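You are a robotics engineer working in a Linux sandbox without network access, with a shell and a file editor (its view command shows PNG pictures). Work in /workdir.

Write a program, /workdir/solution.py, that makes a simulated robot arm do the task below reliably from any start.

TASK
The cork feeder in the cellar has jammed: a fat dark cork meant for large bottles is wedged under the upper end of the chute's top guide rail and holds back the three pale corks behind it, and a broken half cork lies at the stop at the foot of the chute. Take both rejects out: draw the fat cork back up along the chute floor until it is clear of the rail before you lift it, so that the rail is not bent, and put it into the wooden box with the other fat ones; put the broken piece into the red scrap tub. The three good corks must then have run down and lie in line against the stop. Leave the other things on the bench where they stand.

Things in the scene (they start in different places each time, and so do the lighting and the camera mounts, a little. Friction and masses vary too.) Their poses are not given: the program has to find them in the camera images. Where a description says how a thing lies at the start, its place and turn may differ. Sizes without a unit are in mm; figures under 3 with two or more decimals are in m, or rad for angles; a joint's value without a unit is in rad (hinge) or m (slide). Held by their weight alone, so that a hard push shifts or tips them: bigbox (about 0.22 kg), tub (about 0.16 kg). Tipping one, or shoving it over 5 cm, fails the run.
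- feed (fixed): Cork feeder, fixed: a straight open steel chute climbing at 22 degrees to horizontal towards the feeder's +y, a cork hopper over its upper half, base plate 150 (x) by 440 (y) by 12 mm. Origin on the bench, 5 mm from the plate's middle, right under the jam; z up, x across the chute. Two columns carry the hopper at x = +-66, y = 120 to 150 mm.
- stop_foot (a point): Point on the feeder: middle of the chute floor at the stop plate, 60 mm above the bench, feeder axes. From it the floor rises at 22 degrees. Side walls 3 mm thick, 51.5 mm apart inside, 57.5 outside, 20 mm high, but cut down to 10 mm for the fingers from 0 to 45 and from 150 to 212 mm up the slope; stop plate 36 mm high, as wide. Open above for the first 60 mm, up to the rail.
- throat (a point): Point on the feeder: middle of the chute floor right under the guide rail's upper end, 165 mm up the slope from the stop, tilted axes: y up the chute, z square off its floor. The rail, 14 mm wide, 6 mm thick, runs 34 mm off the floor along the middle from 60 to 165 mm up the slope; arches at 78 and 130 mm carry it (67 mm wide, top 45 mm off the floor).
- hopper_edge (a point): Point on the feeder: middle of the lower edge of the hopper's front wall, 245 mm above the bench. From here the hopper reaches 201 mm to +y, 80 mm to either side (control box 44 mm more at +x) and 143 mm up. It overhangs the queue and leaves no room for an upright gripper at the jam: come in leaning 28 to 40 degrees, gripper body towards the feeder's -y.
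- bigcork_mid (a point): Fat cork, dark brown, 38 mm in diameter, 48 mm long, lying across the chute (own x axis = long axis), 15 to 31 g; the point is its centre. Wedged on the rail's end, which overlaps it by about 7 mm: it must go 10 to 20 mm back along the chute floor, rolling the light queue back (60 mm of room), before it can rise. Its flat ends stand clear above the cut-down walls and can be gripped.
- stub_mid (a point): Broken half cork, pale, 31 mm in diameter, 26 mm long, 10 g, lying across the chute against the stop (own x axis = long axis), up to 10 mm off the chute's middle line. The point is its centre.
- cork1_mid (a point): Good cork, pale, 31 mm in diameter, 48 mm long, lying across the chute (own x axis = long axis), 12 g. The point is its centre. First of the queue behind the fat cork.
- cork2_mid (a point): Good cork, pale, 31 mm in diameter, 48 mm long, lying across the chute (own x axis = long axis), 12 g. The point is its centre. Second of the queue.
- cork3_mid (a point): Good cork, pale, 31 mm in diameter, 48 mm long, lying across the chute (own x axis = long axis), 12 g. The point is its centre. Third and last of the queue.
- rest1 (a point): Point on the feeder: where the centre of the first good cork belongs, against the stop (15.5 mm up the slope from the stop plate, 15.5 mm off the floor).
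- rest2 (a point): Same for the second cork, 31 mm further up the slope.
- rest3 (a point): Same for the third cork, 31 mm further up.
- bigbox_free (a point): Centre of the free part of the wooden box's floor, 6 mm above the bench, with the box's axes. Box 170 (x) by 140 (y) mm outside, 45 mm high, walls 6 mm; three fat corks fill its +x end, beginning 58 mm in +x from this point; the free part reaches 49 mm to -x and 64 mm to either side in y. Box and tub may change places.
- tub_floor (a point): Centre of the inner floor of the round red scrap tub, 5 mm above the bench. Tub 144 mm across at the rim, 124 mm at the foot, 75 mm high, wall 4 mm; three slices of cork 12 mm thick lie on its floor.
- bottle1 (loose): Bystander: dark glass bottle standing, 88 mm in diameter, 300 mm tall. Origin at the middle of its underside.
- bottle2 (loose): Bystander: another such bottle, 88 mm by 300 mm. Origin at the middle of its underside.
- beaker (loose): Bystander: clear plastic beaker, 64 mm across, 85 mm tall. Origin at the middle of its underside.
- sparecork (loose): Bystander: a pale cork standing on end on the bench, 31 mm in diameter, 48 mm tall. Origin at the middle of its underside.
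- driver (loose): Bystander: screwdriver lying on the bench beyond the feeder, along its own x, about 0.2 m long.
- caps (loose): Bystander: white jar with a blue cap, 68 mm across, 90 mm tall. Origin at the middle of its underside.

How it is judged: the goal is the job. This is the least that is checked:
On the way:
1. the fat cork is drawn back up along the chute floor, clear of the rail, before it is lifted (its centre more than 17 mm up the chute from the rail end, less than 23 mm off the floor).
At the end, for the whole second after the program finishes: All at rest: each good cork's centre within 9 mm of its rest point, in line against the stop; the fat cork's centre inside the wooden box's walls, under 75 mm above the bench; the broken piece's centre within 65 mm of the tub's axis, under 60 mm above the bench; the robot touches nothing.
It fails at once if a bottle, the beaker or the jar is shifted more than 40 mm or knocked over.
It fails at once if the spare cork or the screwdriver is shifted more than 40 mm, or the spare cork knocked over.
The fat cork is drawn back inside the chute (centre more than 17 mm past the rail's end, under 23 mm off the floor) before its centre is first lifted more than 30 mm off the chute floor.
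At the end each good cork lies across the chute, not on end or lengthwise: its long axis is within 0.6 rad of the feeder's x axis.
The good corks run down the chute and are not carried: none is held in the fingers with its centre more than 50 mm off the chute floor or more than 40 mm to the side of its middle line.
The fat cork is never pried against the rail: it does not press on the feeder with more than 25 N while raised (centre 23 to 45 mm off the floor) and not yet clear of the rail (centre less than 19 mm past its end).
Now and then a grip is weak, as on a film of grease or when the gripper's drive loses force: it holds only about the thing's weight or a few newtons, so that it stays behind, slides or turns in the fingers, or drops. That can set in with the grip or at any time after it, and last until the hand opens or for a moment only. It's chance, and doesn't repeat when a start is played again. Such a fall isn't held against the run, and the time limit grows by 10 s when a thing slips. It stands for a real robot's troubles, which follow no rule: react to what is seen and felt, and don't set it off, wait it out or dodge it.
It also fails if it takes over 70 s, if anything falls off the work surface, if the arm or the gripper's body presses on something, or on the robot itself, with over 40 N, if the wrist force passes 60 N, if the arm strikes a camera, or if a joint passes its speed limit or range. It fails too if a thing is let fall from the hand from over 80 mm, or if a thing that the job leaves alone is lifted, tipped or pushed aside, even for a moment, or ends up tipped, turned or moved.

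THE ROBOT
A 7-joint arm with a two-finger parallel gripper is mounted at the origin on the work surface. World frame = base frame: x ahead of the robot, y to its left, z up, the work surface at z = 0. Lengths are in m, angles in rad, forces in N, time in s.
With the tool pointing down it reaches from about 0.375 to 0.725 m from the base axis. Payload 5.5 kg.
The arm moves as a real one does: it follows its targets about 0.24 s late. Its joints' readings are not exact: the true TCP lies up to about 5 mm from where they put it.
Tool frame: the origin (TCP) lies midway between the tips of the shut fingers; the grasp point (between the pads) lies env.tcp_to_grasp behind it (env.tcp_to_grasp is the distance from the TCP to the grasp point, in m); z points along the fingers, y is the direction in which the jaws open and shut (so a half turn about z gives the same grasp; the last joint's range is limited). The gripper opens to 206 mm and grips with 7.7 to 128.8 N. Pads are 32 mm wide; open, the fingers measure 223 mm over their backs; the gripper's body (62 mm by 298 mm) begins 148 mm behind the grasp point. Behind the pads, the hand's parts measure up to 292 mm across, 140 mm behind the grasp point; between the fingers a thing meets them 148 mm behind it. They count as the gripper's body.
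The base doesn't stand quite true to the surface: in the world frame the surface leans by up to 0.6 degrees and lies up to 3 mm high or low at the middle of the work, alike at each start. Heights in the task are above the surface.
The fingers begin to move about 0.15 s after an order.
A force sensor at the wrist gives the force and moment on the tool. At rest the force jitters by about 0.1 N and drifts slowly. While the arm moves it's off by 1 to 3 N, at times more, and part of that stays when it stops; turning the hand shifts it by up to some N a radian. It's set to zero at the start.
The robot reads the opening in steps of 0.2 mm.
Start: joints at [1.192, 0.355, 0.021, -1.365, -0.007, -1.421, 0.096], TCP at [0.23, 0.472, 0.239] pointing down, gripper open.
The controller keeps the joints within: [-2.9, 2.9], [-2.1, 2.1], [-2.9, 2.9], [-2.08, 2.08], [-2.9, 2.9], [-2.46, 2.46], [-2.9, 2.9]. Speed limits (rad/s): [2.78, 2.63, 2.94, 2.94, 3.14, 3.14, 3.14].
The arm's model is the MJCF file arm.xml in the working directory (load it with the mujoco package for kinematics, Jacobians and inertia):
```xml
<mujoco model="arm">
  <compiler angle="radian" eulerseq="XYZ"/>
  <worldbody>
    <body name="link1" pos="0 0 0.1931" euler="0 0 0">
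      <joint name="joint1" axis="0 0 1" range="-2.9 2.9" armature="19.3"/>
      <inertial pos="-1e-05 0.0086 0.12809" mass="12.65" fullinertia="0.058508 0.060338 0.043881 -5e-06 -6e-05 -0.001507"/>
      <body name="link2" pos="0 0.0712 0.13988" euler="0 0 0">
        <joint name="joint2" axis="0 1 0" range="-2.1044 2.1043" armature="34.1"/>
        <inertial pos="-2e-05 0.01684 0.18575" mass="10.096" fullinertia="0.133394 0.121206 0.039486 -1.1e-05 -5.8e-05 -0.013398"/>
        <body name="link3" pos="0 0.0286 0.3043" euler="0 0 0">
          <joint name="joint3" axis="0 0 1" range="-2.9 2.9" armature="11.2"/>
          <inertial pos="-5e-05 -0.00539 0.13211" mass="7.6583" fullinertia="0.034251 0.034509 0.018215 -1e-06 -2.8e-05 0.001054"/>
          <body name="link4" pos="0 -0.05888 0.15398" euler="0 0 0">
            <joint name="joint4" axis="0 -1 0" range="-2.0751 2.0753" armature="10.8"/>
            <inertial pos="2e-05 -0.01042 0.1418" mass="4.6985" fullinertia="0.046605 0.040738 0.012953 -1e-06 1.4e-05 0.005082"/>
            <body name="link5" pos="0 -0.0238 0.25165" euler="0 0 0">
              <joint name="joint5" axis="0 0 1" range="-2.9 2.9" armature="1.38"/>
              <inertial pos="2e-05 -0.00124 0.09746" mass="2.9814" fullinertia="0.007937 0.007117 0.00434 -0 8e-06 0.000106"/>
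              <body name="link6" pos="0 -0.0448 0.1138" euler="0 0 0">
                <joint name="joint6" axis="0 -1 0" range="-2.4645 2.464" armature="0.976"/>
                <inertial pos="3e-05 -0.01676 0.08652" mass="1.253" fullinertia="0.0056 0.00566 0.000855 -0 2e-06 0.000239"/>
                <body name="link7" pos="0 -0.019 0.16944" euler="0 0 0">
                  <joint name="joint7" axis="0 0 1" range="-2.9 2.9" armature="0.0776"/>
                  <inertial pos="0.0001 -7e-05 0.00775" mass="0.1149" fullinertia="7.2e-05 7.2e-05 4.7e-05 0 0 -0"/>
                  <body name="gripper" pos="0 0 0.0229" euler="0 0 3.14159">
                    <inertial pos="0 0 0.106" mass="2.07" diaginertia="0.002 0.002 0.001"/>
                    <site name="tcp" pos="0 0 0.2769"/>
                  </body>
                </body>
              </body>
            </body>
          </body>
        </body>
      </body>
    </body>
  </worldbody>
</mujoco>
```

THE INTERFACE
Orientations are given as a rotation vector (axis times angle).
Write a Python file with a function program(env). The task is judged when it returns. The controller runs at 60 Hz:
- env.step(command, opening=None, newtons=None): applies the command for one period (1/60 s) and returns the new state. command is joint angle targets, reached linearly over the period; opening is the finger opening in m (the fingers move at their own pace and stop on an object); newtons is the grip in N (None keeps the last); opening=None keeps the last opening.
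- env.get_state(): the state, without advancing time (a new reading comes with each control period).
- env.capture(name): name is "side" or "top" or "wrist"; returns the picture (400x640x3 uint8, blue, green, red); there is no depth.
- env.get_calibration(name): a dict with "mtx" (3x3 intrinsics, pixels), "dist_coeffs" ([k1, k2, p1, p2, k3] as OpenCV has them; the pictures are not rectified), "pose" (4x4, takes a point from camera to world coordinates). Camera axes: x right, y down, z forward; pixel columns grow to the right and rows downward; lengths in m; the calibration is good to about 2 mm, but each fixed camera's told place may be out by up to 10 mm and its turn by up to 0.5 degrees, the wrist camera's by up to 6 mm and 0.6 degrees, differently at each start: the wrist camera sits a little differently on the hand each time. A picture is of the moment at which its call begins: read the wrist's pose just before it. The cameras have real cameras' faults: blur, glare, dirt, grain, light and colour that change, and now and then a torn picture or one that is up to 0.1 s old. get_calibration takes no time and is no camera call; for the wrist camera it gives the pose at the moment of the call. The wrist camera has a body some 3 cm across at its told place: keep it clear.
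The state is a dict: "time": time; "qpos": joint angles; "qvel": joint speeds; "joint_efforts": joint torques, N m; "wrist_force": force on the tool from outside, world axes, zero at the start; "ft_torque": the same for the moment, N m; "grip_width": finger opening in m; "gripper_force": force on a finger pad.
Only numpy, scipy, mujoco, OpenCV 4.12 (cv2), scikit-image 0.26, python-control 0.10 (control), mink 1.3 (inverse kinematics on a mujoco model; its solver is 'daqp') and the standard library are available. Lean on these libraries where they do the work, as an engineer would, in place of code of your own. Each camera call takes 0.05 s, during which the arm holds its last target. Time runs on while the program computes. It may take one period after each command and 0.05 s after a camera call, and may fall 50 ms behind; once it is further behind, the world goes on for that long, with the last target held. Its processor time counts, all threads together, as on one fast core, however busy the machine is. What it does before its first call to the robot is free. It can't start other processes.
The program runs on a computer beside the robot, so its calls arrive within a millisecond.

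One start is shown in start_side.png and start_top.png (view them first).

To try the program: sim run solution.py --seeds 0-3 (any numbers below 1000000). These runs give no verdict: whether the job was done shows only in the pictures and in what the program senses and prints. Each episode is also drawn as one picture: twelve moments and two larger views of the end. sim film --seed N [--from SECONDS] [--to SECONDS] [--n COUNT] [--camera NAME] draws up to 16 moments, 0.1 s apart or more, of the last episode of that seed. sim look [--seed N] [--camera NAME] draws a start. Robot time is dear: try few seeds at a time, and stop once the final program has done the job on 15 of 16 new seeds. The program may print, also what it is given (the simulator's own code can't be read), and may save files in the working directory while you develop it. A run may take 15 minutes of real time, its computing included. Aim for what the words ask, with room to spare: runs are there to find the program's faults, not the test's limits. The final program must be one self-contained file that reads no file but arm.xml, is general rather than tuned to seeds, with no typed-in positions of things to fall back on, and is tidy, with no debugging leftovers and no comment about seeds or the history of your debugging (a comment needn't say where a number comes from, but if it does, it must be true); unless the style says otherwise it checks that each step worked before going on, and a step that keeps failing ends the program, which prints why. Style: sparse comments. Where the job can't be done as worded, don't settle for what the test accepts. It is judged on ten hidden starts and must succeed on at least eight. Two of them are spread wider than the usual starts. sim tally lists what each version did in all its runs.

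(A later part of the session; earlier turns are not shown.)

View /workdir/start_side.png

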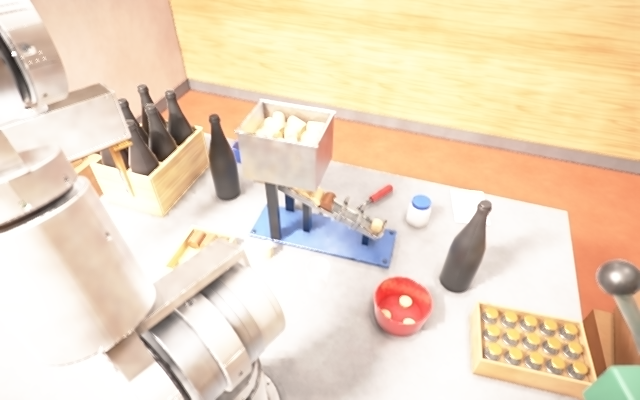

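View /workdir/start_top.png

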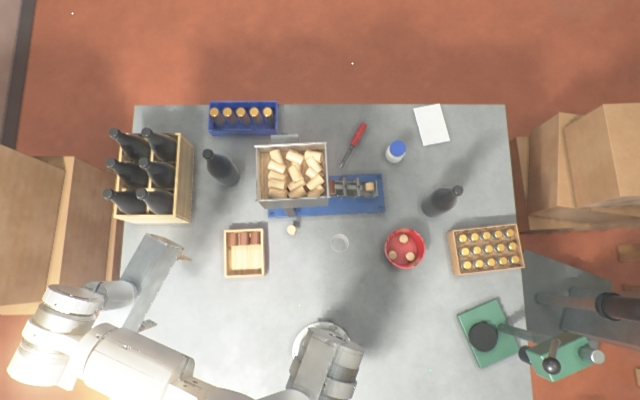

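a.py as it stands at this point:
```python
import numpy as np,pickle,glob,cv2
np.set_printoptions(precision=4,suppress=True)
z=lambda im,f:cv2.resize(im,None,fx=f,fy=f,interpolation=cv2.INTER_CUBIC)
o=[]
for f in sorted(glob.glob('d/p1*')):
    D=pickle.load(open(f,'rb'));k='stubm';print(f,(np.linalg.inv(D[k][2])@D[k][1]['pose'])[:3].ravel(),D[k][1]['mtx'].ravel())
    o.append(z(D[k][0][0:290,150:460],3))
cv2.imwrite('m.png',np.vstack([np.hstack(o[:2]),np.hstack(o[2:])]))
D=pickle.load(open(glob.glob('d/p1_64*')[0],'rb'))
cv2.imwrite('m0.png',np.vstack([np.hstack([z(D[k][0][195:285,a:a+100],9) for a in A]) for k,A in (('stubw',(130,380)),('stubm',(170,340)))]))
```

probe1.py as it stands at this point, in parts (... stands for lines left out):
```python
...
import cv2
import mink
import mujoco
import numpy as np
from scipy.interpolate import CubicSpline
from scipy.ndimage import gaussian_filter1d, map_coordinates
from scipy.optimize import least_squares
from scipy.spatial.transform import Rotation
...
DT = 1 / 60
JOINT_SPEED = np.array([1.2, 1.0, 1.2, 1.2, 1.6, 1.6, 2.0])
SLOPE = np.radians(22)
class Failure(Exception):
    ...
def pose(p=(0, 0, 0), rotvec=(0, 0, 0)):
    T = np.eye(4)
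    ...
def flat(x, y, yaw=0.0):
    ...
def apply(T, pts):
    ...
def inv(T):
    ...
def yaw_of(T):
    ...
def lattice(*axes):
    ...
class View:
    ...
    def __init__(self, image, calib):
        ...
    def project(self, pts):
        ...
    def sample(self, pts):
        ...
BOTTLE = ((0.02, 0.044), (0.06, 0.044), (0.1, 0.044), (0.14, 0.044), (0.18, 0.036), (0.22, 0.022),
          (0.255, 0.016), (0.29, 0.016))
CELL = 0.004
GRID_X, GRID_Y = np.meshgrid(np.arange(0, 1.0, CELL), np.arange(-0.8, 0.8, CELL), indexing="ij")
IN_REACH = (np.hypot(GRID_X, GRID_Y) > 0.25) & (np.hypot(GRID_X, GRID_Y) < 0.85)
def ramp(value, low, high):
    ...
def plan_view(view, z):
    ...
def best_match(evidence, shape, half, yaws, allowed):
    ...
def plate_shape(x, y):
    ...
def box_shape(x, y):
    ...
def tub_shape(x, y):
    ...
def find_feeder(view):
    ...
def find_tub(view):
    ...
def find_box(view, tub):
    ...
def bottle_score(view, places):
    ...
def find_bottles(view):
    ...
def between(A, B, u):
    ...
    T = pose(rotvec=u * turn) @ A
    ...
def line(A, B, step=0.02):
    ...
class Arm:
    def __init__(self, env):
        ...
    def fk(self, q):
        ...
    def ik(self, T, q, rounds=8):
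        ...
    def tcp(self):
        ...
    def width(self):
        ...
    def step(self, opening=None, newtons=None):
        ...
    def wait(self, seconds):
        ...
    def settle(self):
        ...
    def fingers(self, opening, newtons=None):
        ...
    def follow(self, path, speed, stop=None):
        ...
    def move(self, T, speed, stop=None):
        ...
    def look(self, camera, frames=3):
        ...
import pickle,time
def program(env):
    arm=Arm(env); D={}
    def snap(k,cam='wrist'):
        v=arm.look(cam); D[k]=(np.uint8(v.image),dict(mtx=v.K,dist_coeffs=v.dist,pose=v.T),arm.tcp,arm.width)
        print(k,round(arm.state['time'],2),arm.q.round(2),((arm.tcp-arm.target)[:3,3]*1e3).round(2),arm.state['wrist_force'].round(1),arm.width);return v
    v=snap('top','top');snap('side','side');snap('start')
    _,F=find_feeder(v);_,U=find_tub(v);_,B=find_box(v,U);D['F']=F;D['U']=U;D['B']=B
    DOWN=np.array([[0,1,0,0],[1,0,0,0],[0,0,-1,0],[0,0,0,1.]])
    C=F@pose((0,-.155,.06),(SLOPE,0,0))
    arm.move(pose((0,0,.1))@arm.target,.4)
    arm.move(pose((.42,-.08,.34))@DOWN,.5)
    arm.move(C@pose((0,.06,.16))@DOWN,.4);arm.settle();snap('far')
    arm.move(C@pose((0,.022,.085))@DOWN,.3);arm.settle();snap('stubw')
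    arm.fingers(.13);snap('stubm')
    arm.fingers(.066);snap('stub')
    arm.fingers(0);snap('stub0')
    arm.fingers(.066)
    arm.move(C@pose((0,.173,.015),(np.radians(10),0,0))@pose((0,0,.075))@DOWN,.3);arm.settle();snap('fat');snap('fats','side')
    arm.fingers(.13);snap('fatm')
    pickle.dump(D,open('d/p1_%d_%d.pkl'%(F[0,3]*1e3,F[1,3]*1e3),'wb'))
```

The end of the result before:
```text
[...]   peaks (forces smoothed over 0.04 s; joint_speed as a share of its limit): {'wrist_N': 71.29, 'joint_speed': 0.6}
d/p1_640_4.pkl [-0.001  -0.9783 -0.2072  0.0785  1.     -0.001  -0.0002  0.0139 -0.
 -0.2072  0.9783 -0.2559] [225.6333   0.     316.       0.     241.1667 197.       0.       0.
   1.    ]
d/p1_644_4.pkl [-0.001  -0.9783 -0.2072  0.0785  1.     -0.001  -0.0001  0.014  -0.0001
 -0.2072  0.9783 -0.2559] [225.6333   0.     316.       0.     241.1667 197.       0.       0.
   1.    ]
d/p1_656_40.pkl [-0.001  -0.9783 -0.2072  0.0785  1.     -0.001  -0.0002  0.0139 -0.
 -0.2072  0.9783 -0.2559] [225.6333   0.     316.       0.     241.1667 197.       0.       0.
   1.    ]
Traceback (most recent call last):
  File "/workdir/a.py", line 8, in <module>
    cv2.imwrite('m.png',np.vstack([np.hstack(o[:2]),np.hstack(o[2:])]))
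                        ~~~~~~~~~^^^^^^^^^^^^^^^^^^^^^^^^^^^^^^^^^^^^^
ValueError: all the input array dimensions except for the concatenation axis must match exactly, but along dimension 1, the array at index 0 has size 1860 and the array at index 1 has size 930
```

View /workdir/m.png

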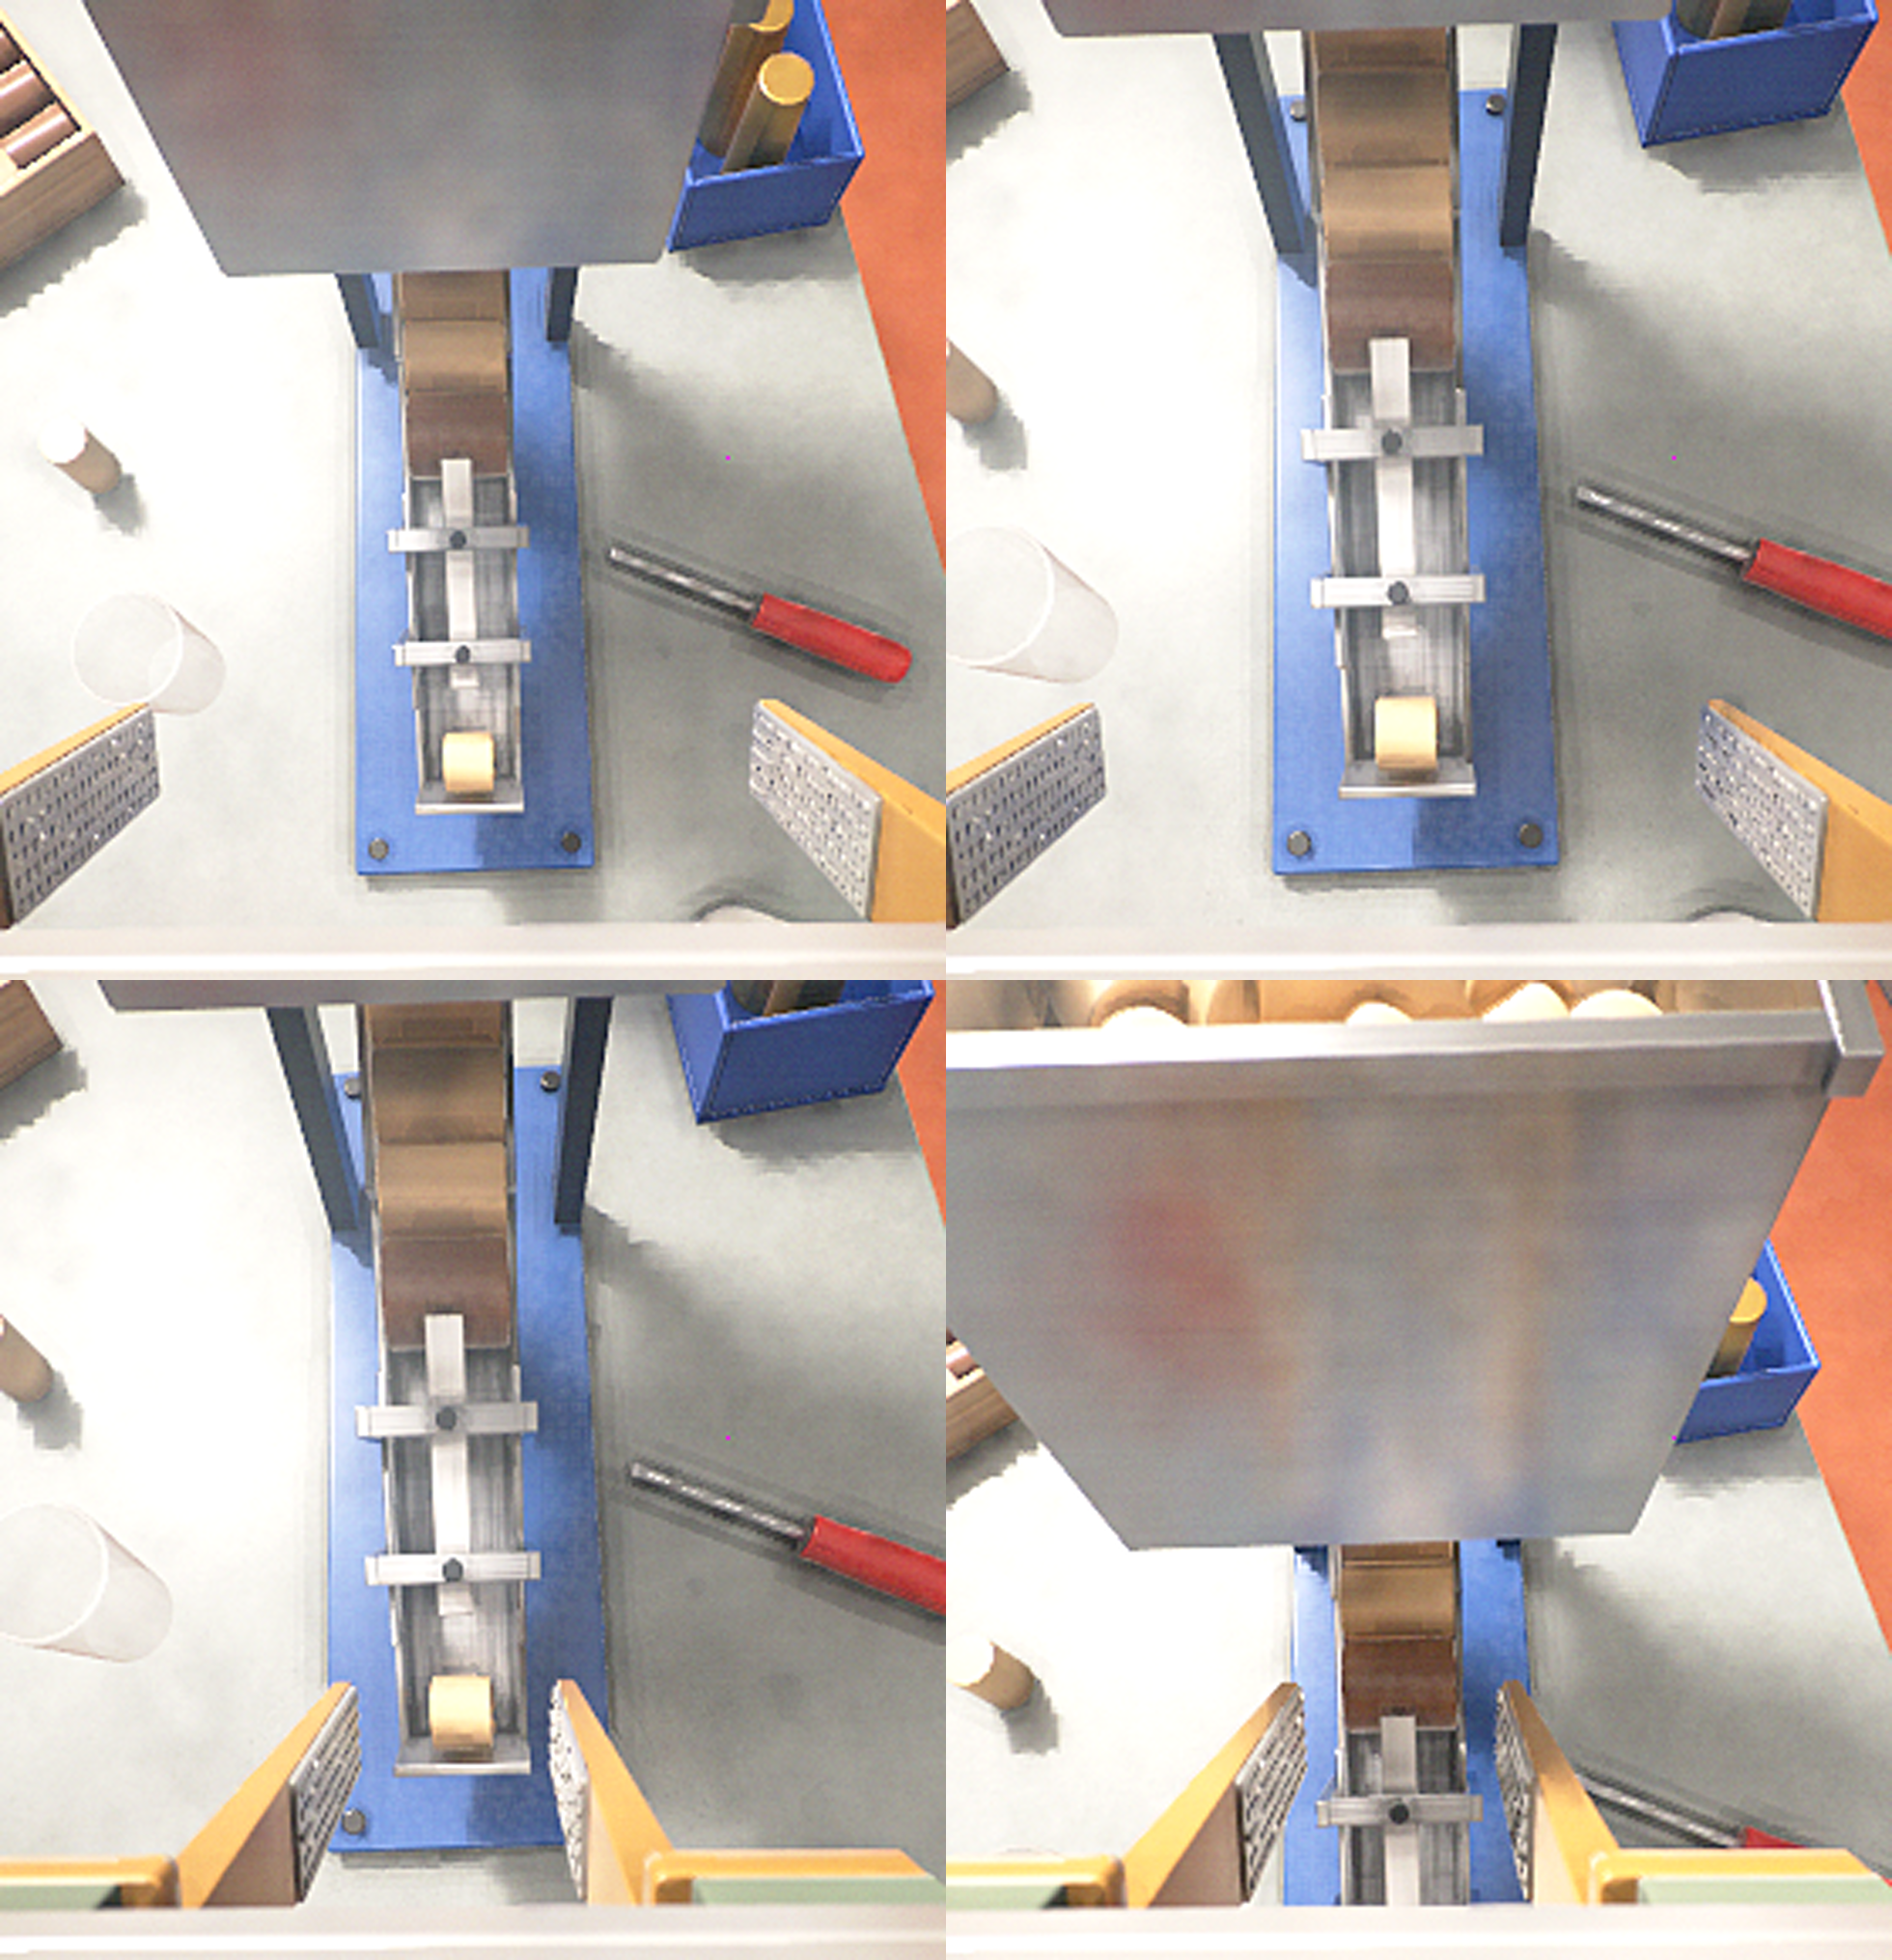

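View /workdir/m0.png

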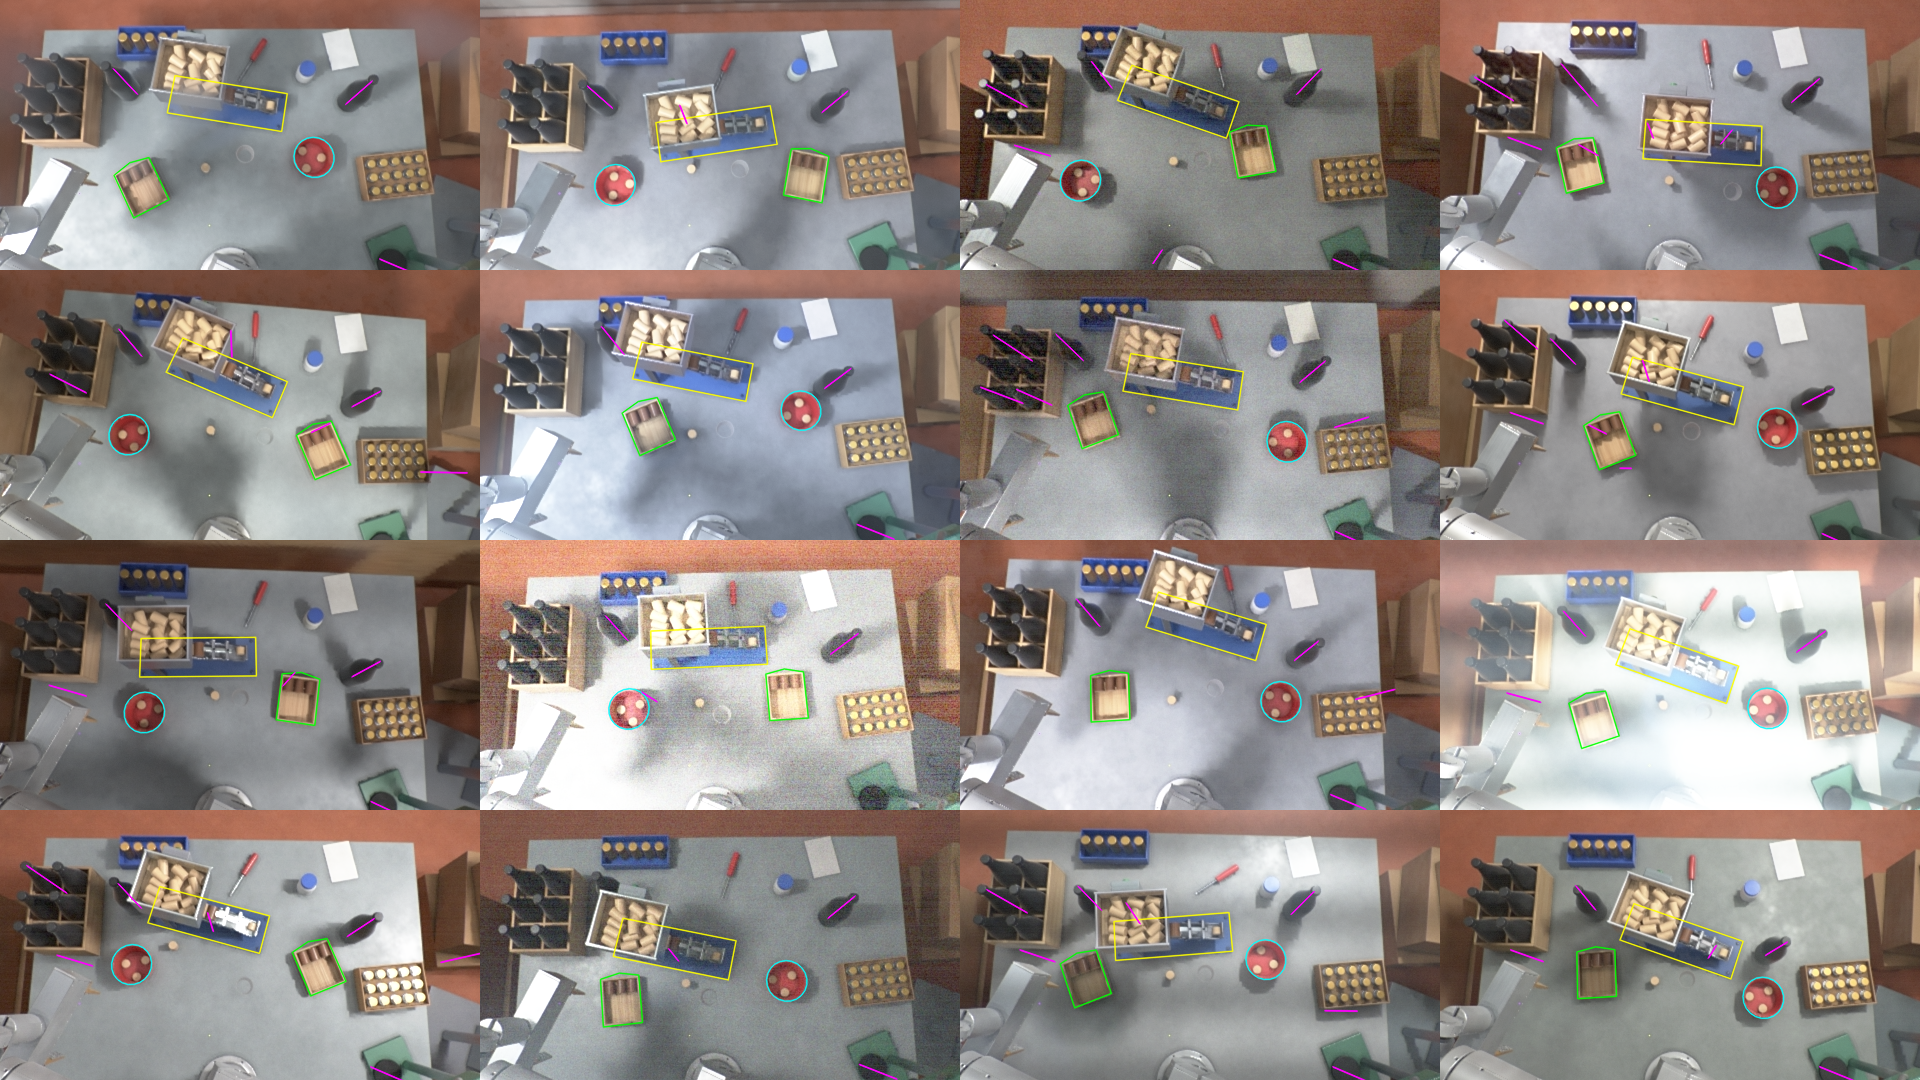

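```bash
cd /workdir; sed -i 's/pose((0,0,.1))@arm/pose((0,0,.19))@arm/; s/(.42,-.08,.34)/(.42,-.2,.43)/' p1.txt; cat src/a_base.py src/b_survey.py src/c_arm.py p1.txt > probe1.py; for s in 11 8; do sim run probe1.py --seeds $s-$s | head -2; done; sed -i 's/o\[2:\]/o[3:5]/' a.py; python a.py >/dev/null; ls d
```

View /workdir/m.png

View /workdir/m0.png

```text
seed 11: ran (15.52 s, 0.54 s of it while the program computed)
  peaks (forces smoothed over 0.04 s; joint_speed as a share of its limit): {'wrist_N': 2.04, 'joint_speed': 0.42}
seed 8: ran (15.77 s, 0.54 s of it while the program computed)
  peaks (forces smoothed over 0.04 s; joint_speed as a share of its limit): {'wrist_N': 1.82, 'joint_speed': 0.42}
p0_1799187932440.pkl
p1_540_-11.pkl
p1_580_108.pkl
p1_640_4.pkl
p1_644_4.pkl
p1_656_40.pkl
```

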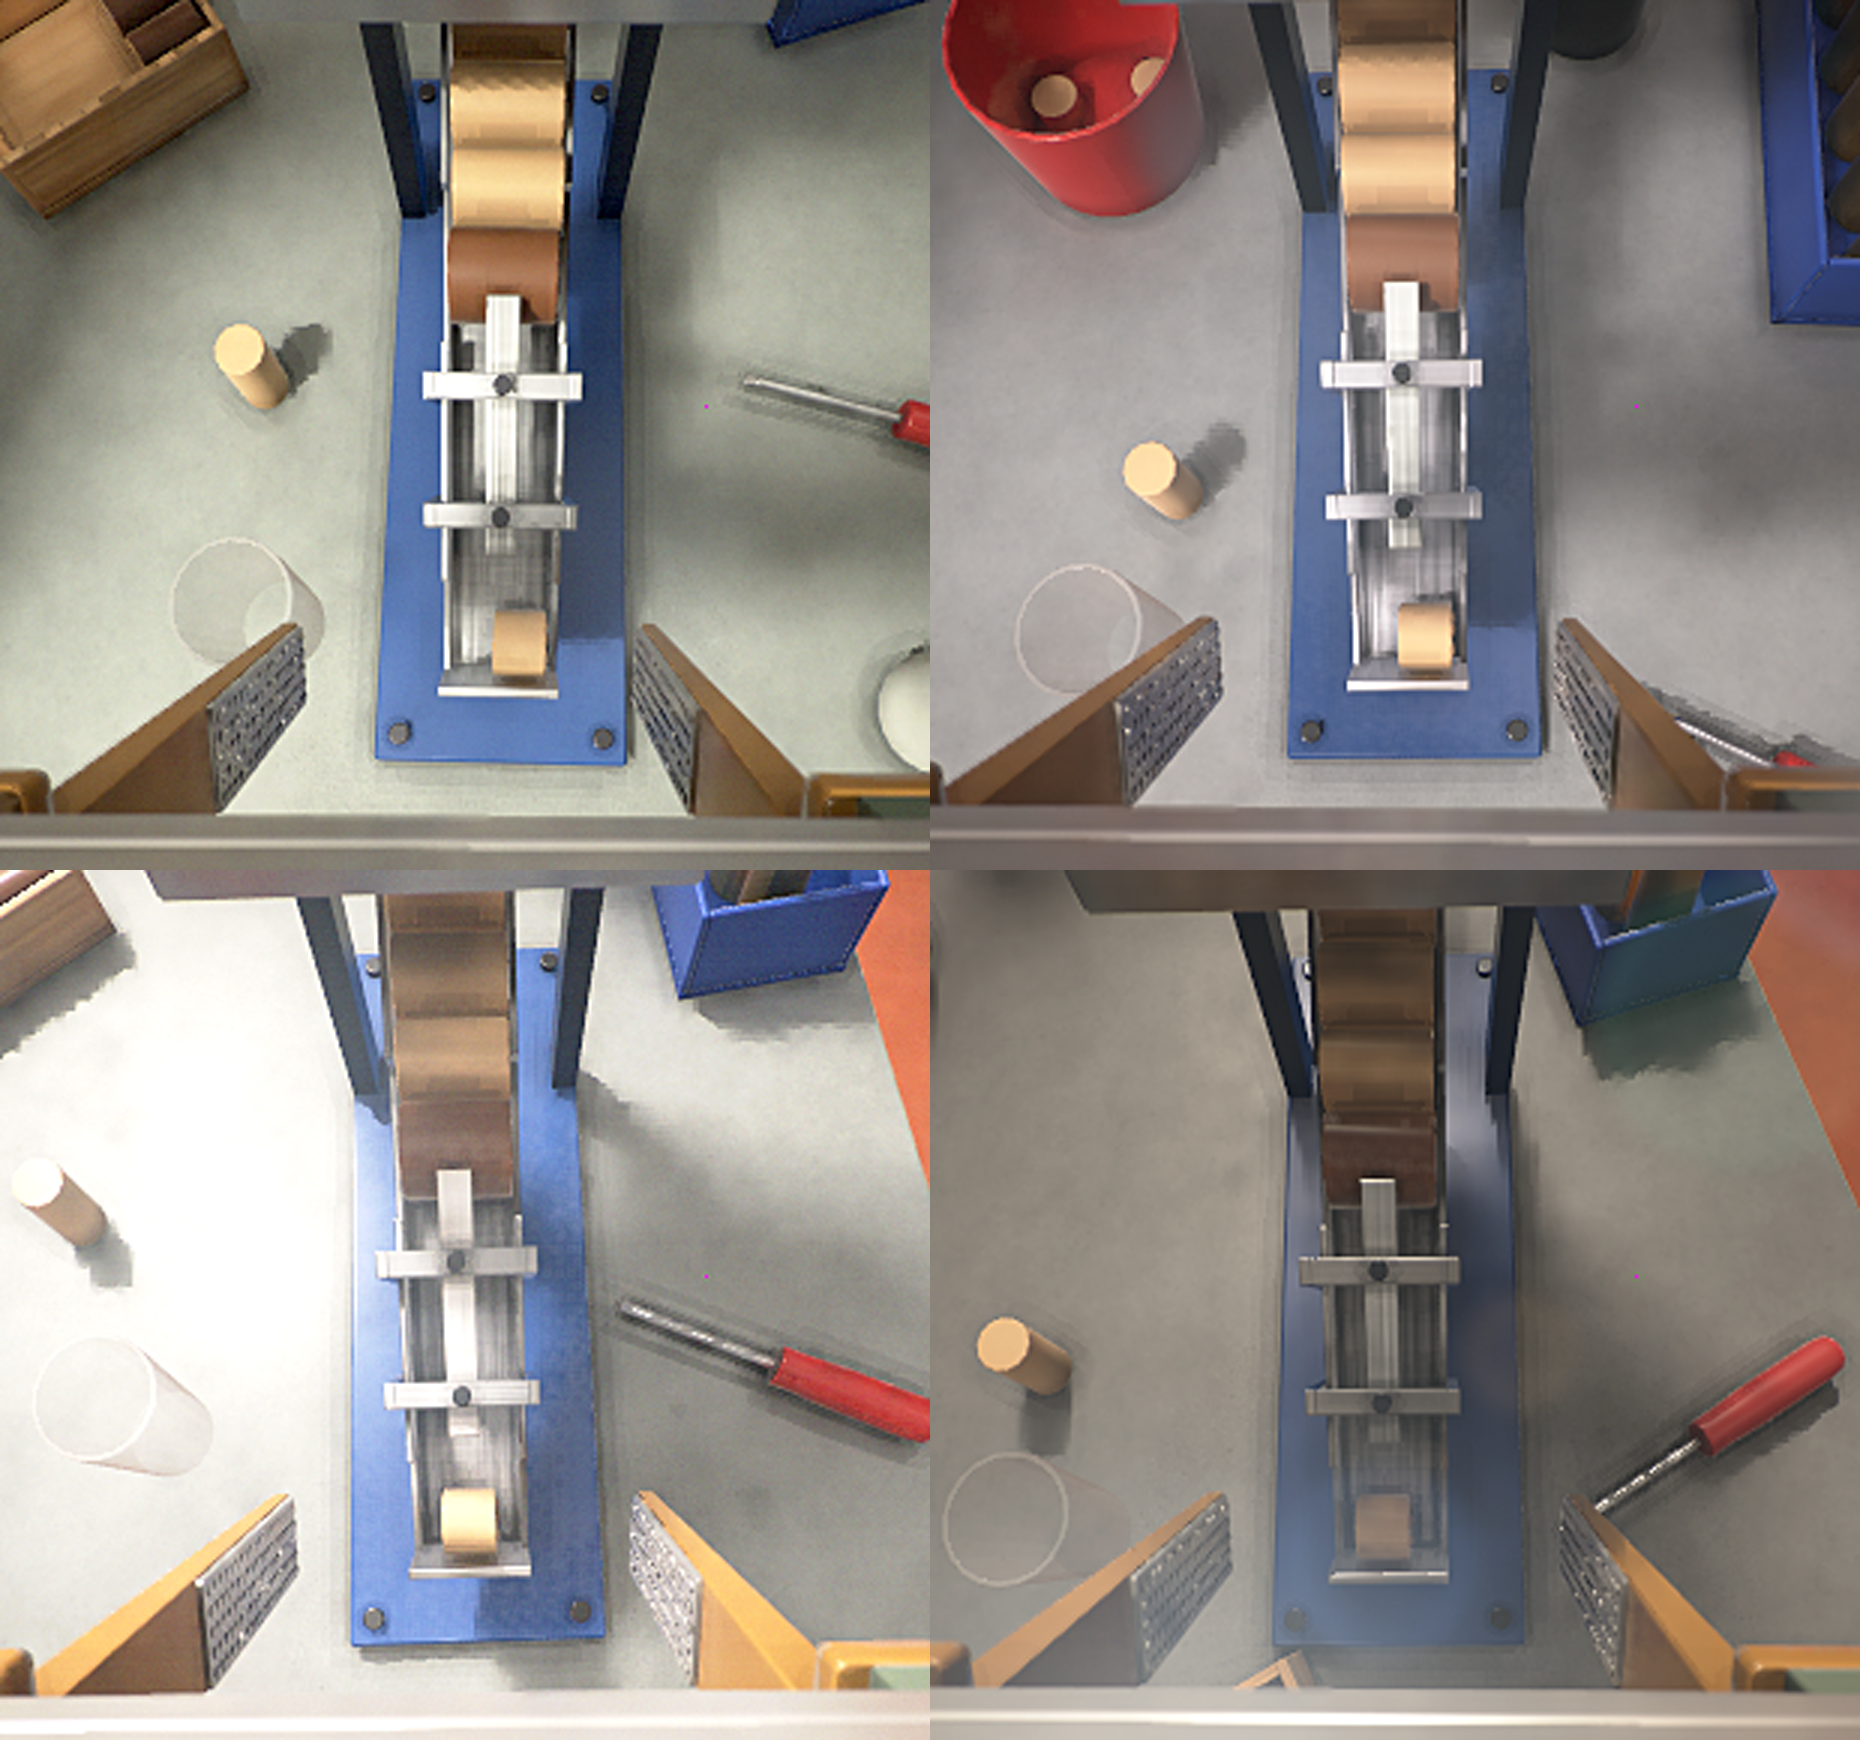

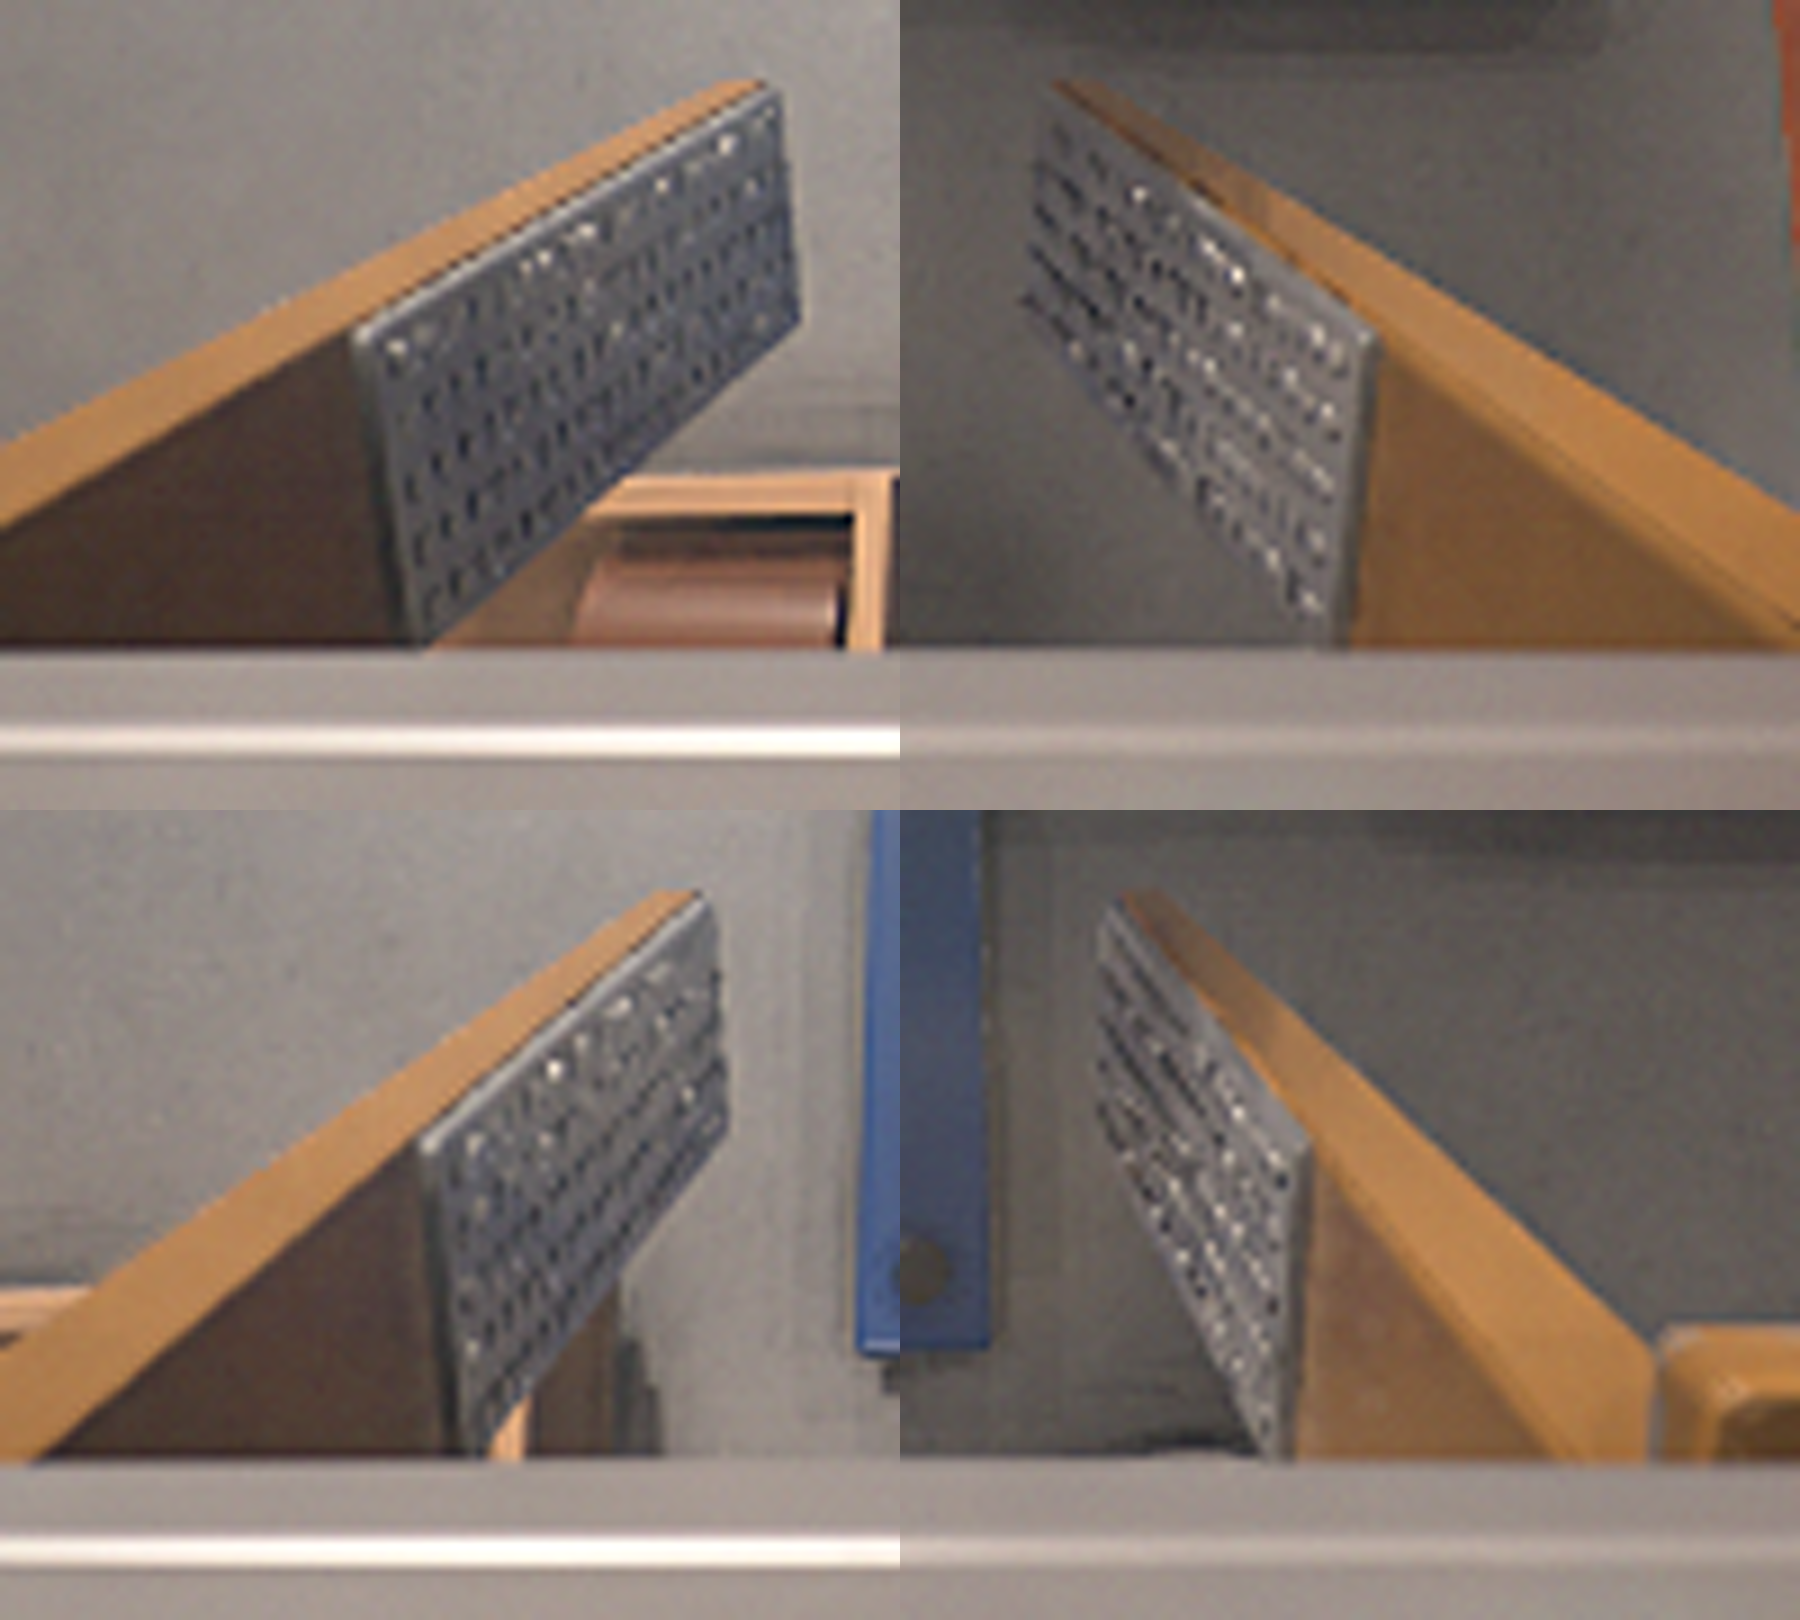

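```bash
cd /workdir; cat > src/d_edges.py <<'E'
# ---------------------------------------------------------------- edge fitting in the wrist camera

WARM, BRIGHT, ANY = range(3)


def edge(a, b, kind, n):
    """Rows of (point, direction, kind). Seen going from a to b (mm), the right is warmer or brighter."""
    a, b = np.array(a) / 1000, np.array(b) / 1000
    u = (np.arange(n)[:, None] + 0.5) / n
    return np.c_[a + u * (b - a), np.tile((b - a) / np.linalg.norm(b - a), (n, 1)), np.full(n, kind)]


def ring(centre, radius, kind, n):
    """A level circle (mm) that is warmer or brighter outside, or inside if the radius is negative."""
    t = np.arange(n) * 2 * np.pi / n * np.sign(radius)
    out = np.c_[np.cos(t), np.sin(t), 0 * t]
    return np.c_[(centre + abs(radius) * out) / 1000, np.cross((0, 0, np.sign(radius)), out), np.full(n, kind)]


def moved(T, edges):
    return np.c_[apply(T, edges[:, :3]), edges[:, 3:6] @ T[:3, :3].T, edges[:, 6]]


def with_mirror(edges, axis):
    twin = edges.copy()
    twin[:, 3:6] *= -1
    twin[:, [axis, axis + 3]] *= -1
    return np.vstack([edges, twin])


class EdgeImage:
    def __init__(self, view):
        self.view = view
        b, g, r = cv2.split(cv2.GaussianBlur(view.image, (0, 0), 0.7))
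        grey = (b + g + r) / 3
        level = 8 * (cv2.blur(grey, (31, 31)) + 20)
        self.slopes = cv2.merge([cv2.Sobel(channel, -1, dx, 1 - dx) / level
                                 for channel in (r - b, grey) for dx in (1, 0)])

    def trace(self, edges):
        uv = self.view.project(edges[:, :3])
        along = self.view.project(edges[:, :3] + 1e-4 * edges[:, 3:6]) - uv
        along /= np.linalg.norm(along, axis=1, keepdims=True)
        return uv, np.c_[-along[:, 1], along[:, 0]]

    def strength(self, uv, normal, kind):
        g = cv2.remap(self.slopes, np.float32(uv), None, cv2.INTER_LINEAR)
        warm = g[..., 0] * normal[:, 0] + g[..., 1] * normal[:, 1]
        bright = g[..., 2] * normal[:, 0] + g[..., 3] * normal[:, 1]
        return np.where(kind == WARM, warm, np.where(kind == BRIGHT, bright, np.hypot(warm, bright)))

    def slide(self, edges, shifts):
        """How well the edges fit after each of many shifts."""
        uv = self.view.project(edges[:, :3] + shifts[:, None])
        return np.tanh(self.strength(uv, self.trace(edges)[1], edges[:, 6]) / 0.04).mean(1)

    def match(self, edges, span):
        """The strongest image edge within span pixels of each point: place, normal and weight."""
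        uv, normal = self.trace(edges)
        offsets = np.arange(-span, span + 0.01, 0.1)
        profile = gaussian_filter1d(self.strength(uv + offsets[:, None, None] * normal, normal, edges[:, 6]),
                                    5, axis=0, mode="nearest")
        peak = profile.argmax(0)
        weight = ramp(profile.max(0), 0.008, 0.04) * (peak > 0) * (peak < len(offsets) - 1)
        return uv + offsets[peak, None] * normal, normal, weight

    def fit(self, edges, T, sigma, spans=(5, 3, 2, 2)):
        """Refine the pose T of an edge model; also returns the share of it that was found."""
        x = np.zeros(6)
        for span in spans:
            uv, normal, weight = self.match(moved(T @ pose(x[:3], x[3:]), edges), span)

            def miss(x):
                return ((self.view.project(apply(T @ pose(x[:3], x[3:]), edges[:, :3])) - uv) * normal).sum(1)

            def cost(x):
                e = miss(x)
                return np.r_[weight * e / (1 + (4 * e / span) ** 2) ** 0.35, x / sigma]

            x = least_squares(cost, x, method="lm", x_scale=sigma, ftol=1e-4).x
        return T @ pose(x[:3], x[3:]), np.mean((abs(miss(x)) < 1) & (weight > 0.2))


E
cat > lib.py <<'E'
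import glob,pickle,time
for f in sorted(glob.glob('src/*.py')): exec(open(f).read())
np.set_printoptions(precision=2,suppress=True,linewidth=160)
DS=[pickle.load(open(f,'rb')) for f in sorted(glob.glob('d/p1*'))]
def draw(v,E,box=(0,290,150,470),f=3):
    im=cv2.resize(np.uint8(v.image)[box[0]:box[1],box[2]:box[3]],None,fx=f,fy=f,interpolation=cv2.INTER_CUBIC)
    for p in v.project(E[:,:3]): cv2.circle(im,tuple(np.int32(((p-(box[2],box[0])+.5)*f-.5)*16)),20,(0,255,0),-1,cv2.LINE_AA,4)
    return im
def tile(o,n,name='m.png'):
    o=list(o)+[o[0]*0]*(-len(o)%n); cv2.imwrite(name,np.vstack([np.hstack(o[k:k+n]) for k in range(0,len(o),n)]))
E
cat > a.py <<'E'
from lib import *
D=DS[2];im,c,T,w=D['stubw'];X=inv(T)@c['pose']
def bp(u,v,ax,val):
    d=X[:3,:3]@inv(c['mtx'])@[u,v,1];return (X[:3,3]+d*(val-X[ax,3])/d[ax])*1e3
for p in [(780,90),(800,320),(355,330),(410,640),(440,640),(725,80),(0,445)]:
    print(p,bp(129.5+p[0]/9,194.5+p[1]/9,1,-.1035),bp(129.5+p[0]/9,194.5+p[1]/9,1,-.11))
E
python a.py
```

```text
(780, 90) [  15.55 -103.5     1.95] [  12.07 -110.     16.22]
(800, 320) [ -13.99 -103.5     1.8 ] [ -19.11 -110.     16.06]
(355, 330) [  16.32 -103.5   -84.99] [  12.88 -110.    -75.53]
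(410, 640) [ -12.62 -103.5   -83.18] [ -17.66 -110.    -73.62]
(440, 640) [ -14.83 -103.5   -79.  ] [ -19.99 -110.    -69.21]
(725, 80) [  20.32 -103.5   -12.68] [  17.1  -110.      0.78]
(0, 445) [  22.13 -103.5  -122.69] [  19.01 -110.   -115.32]
```

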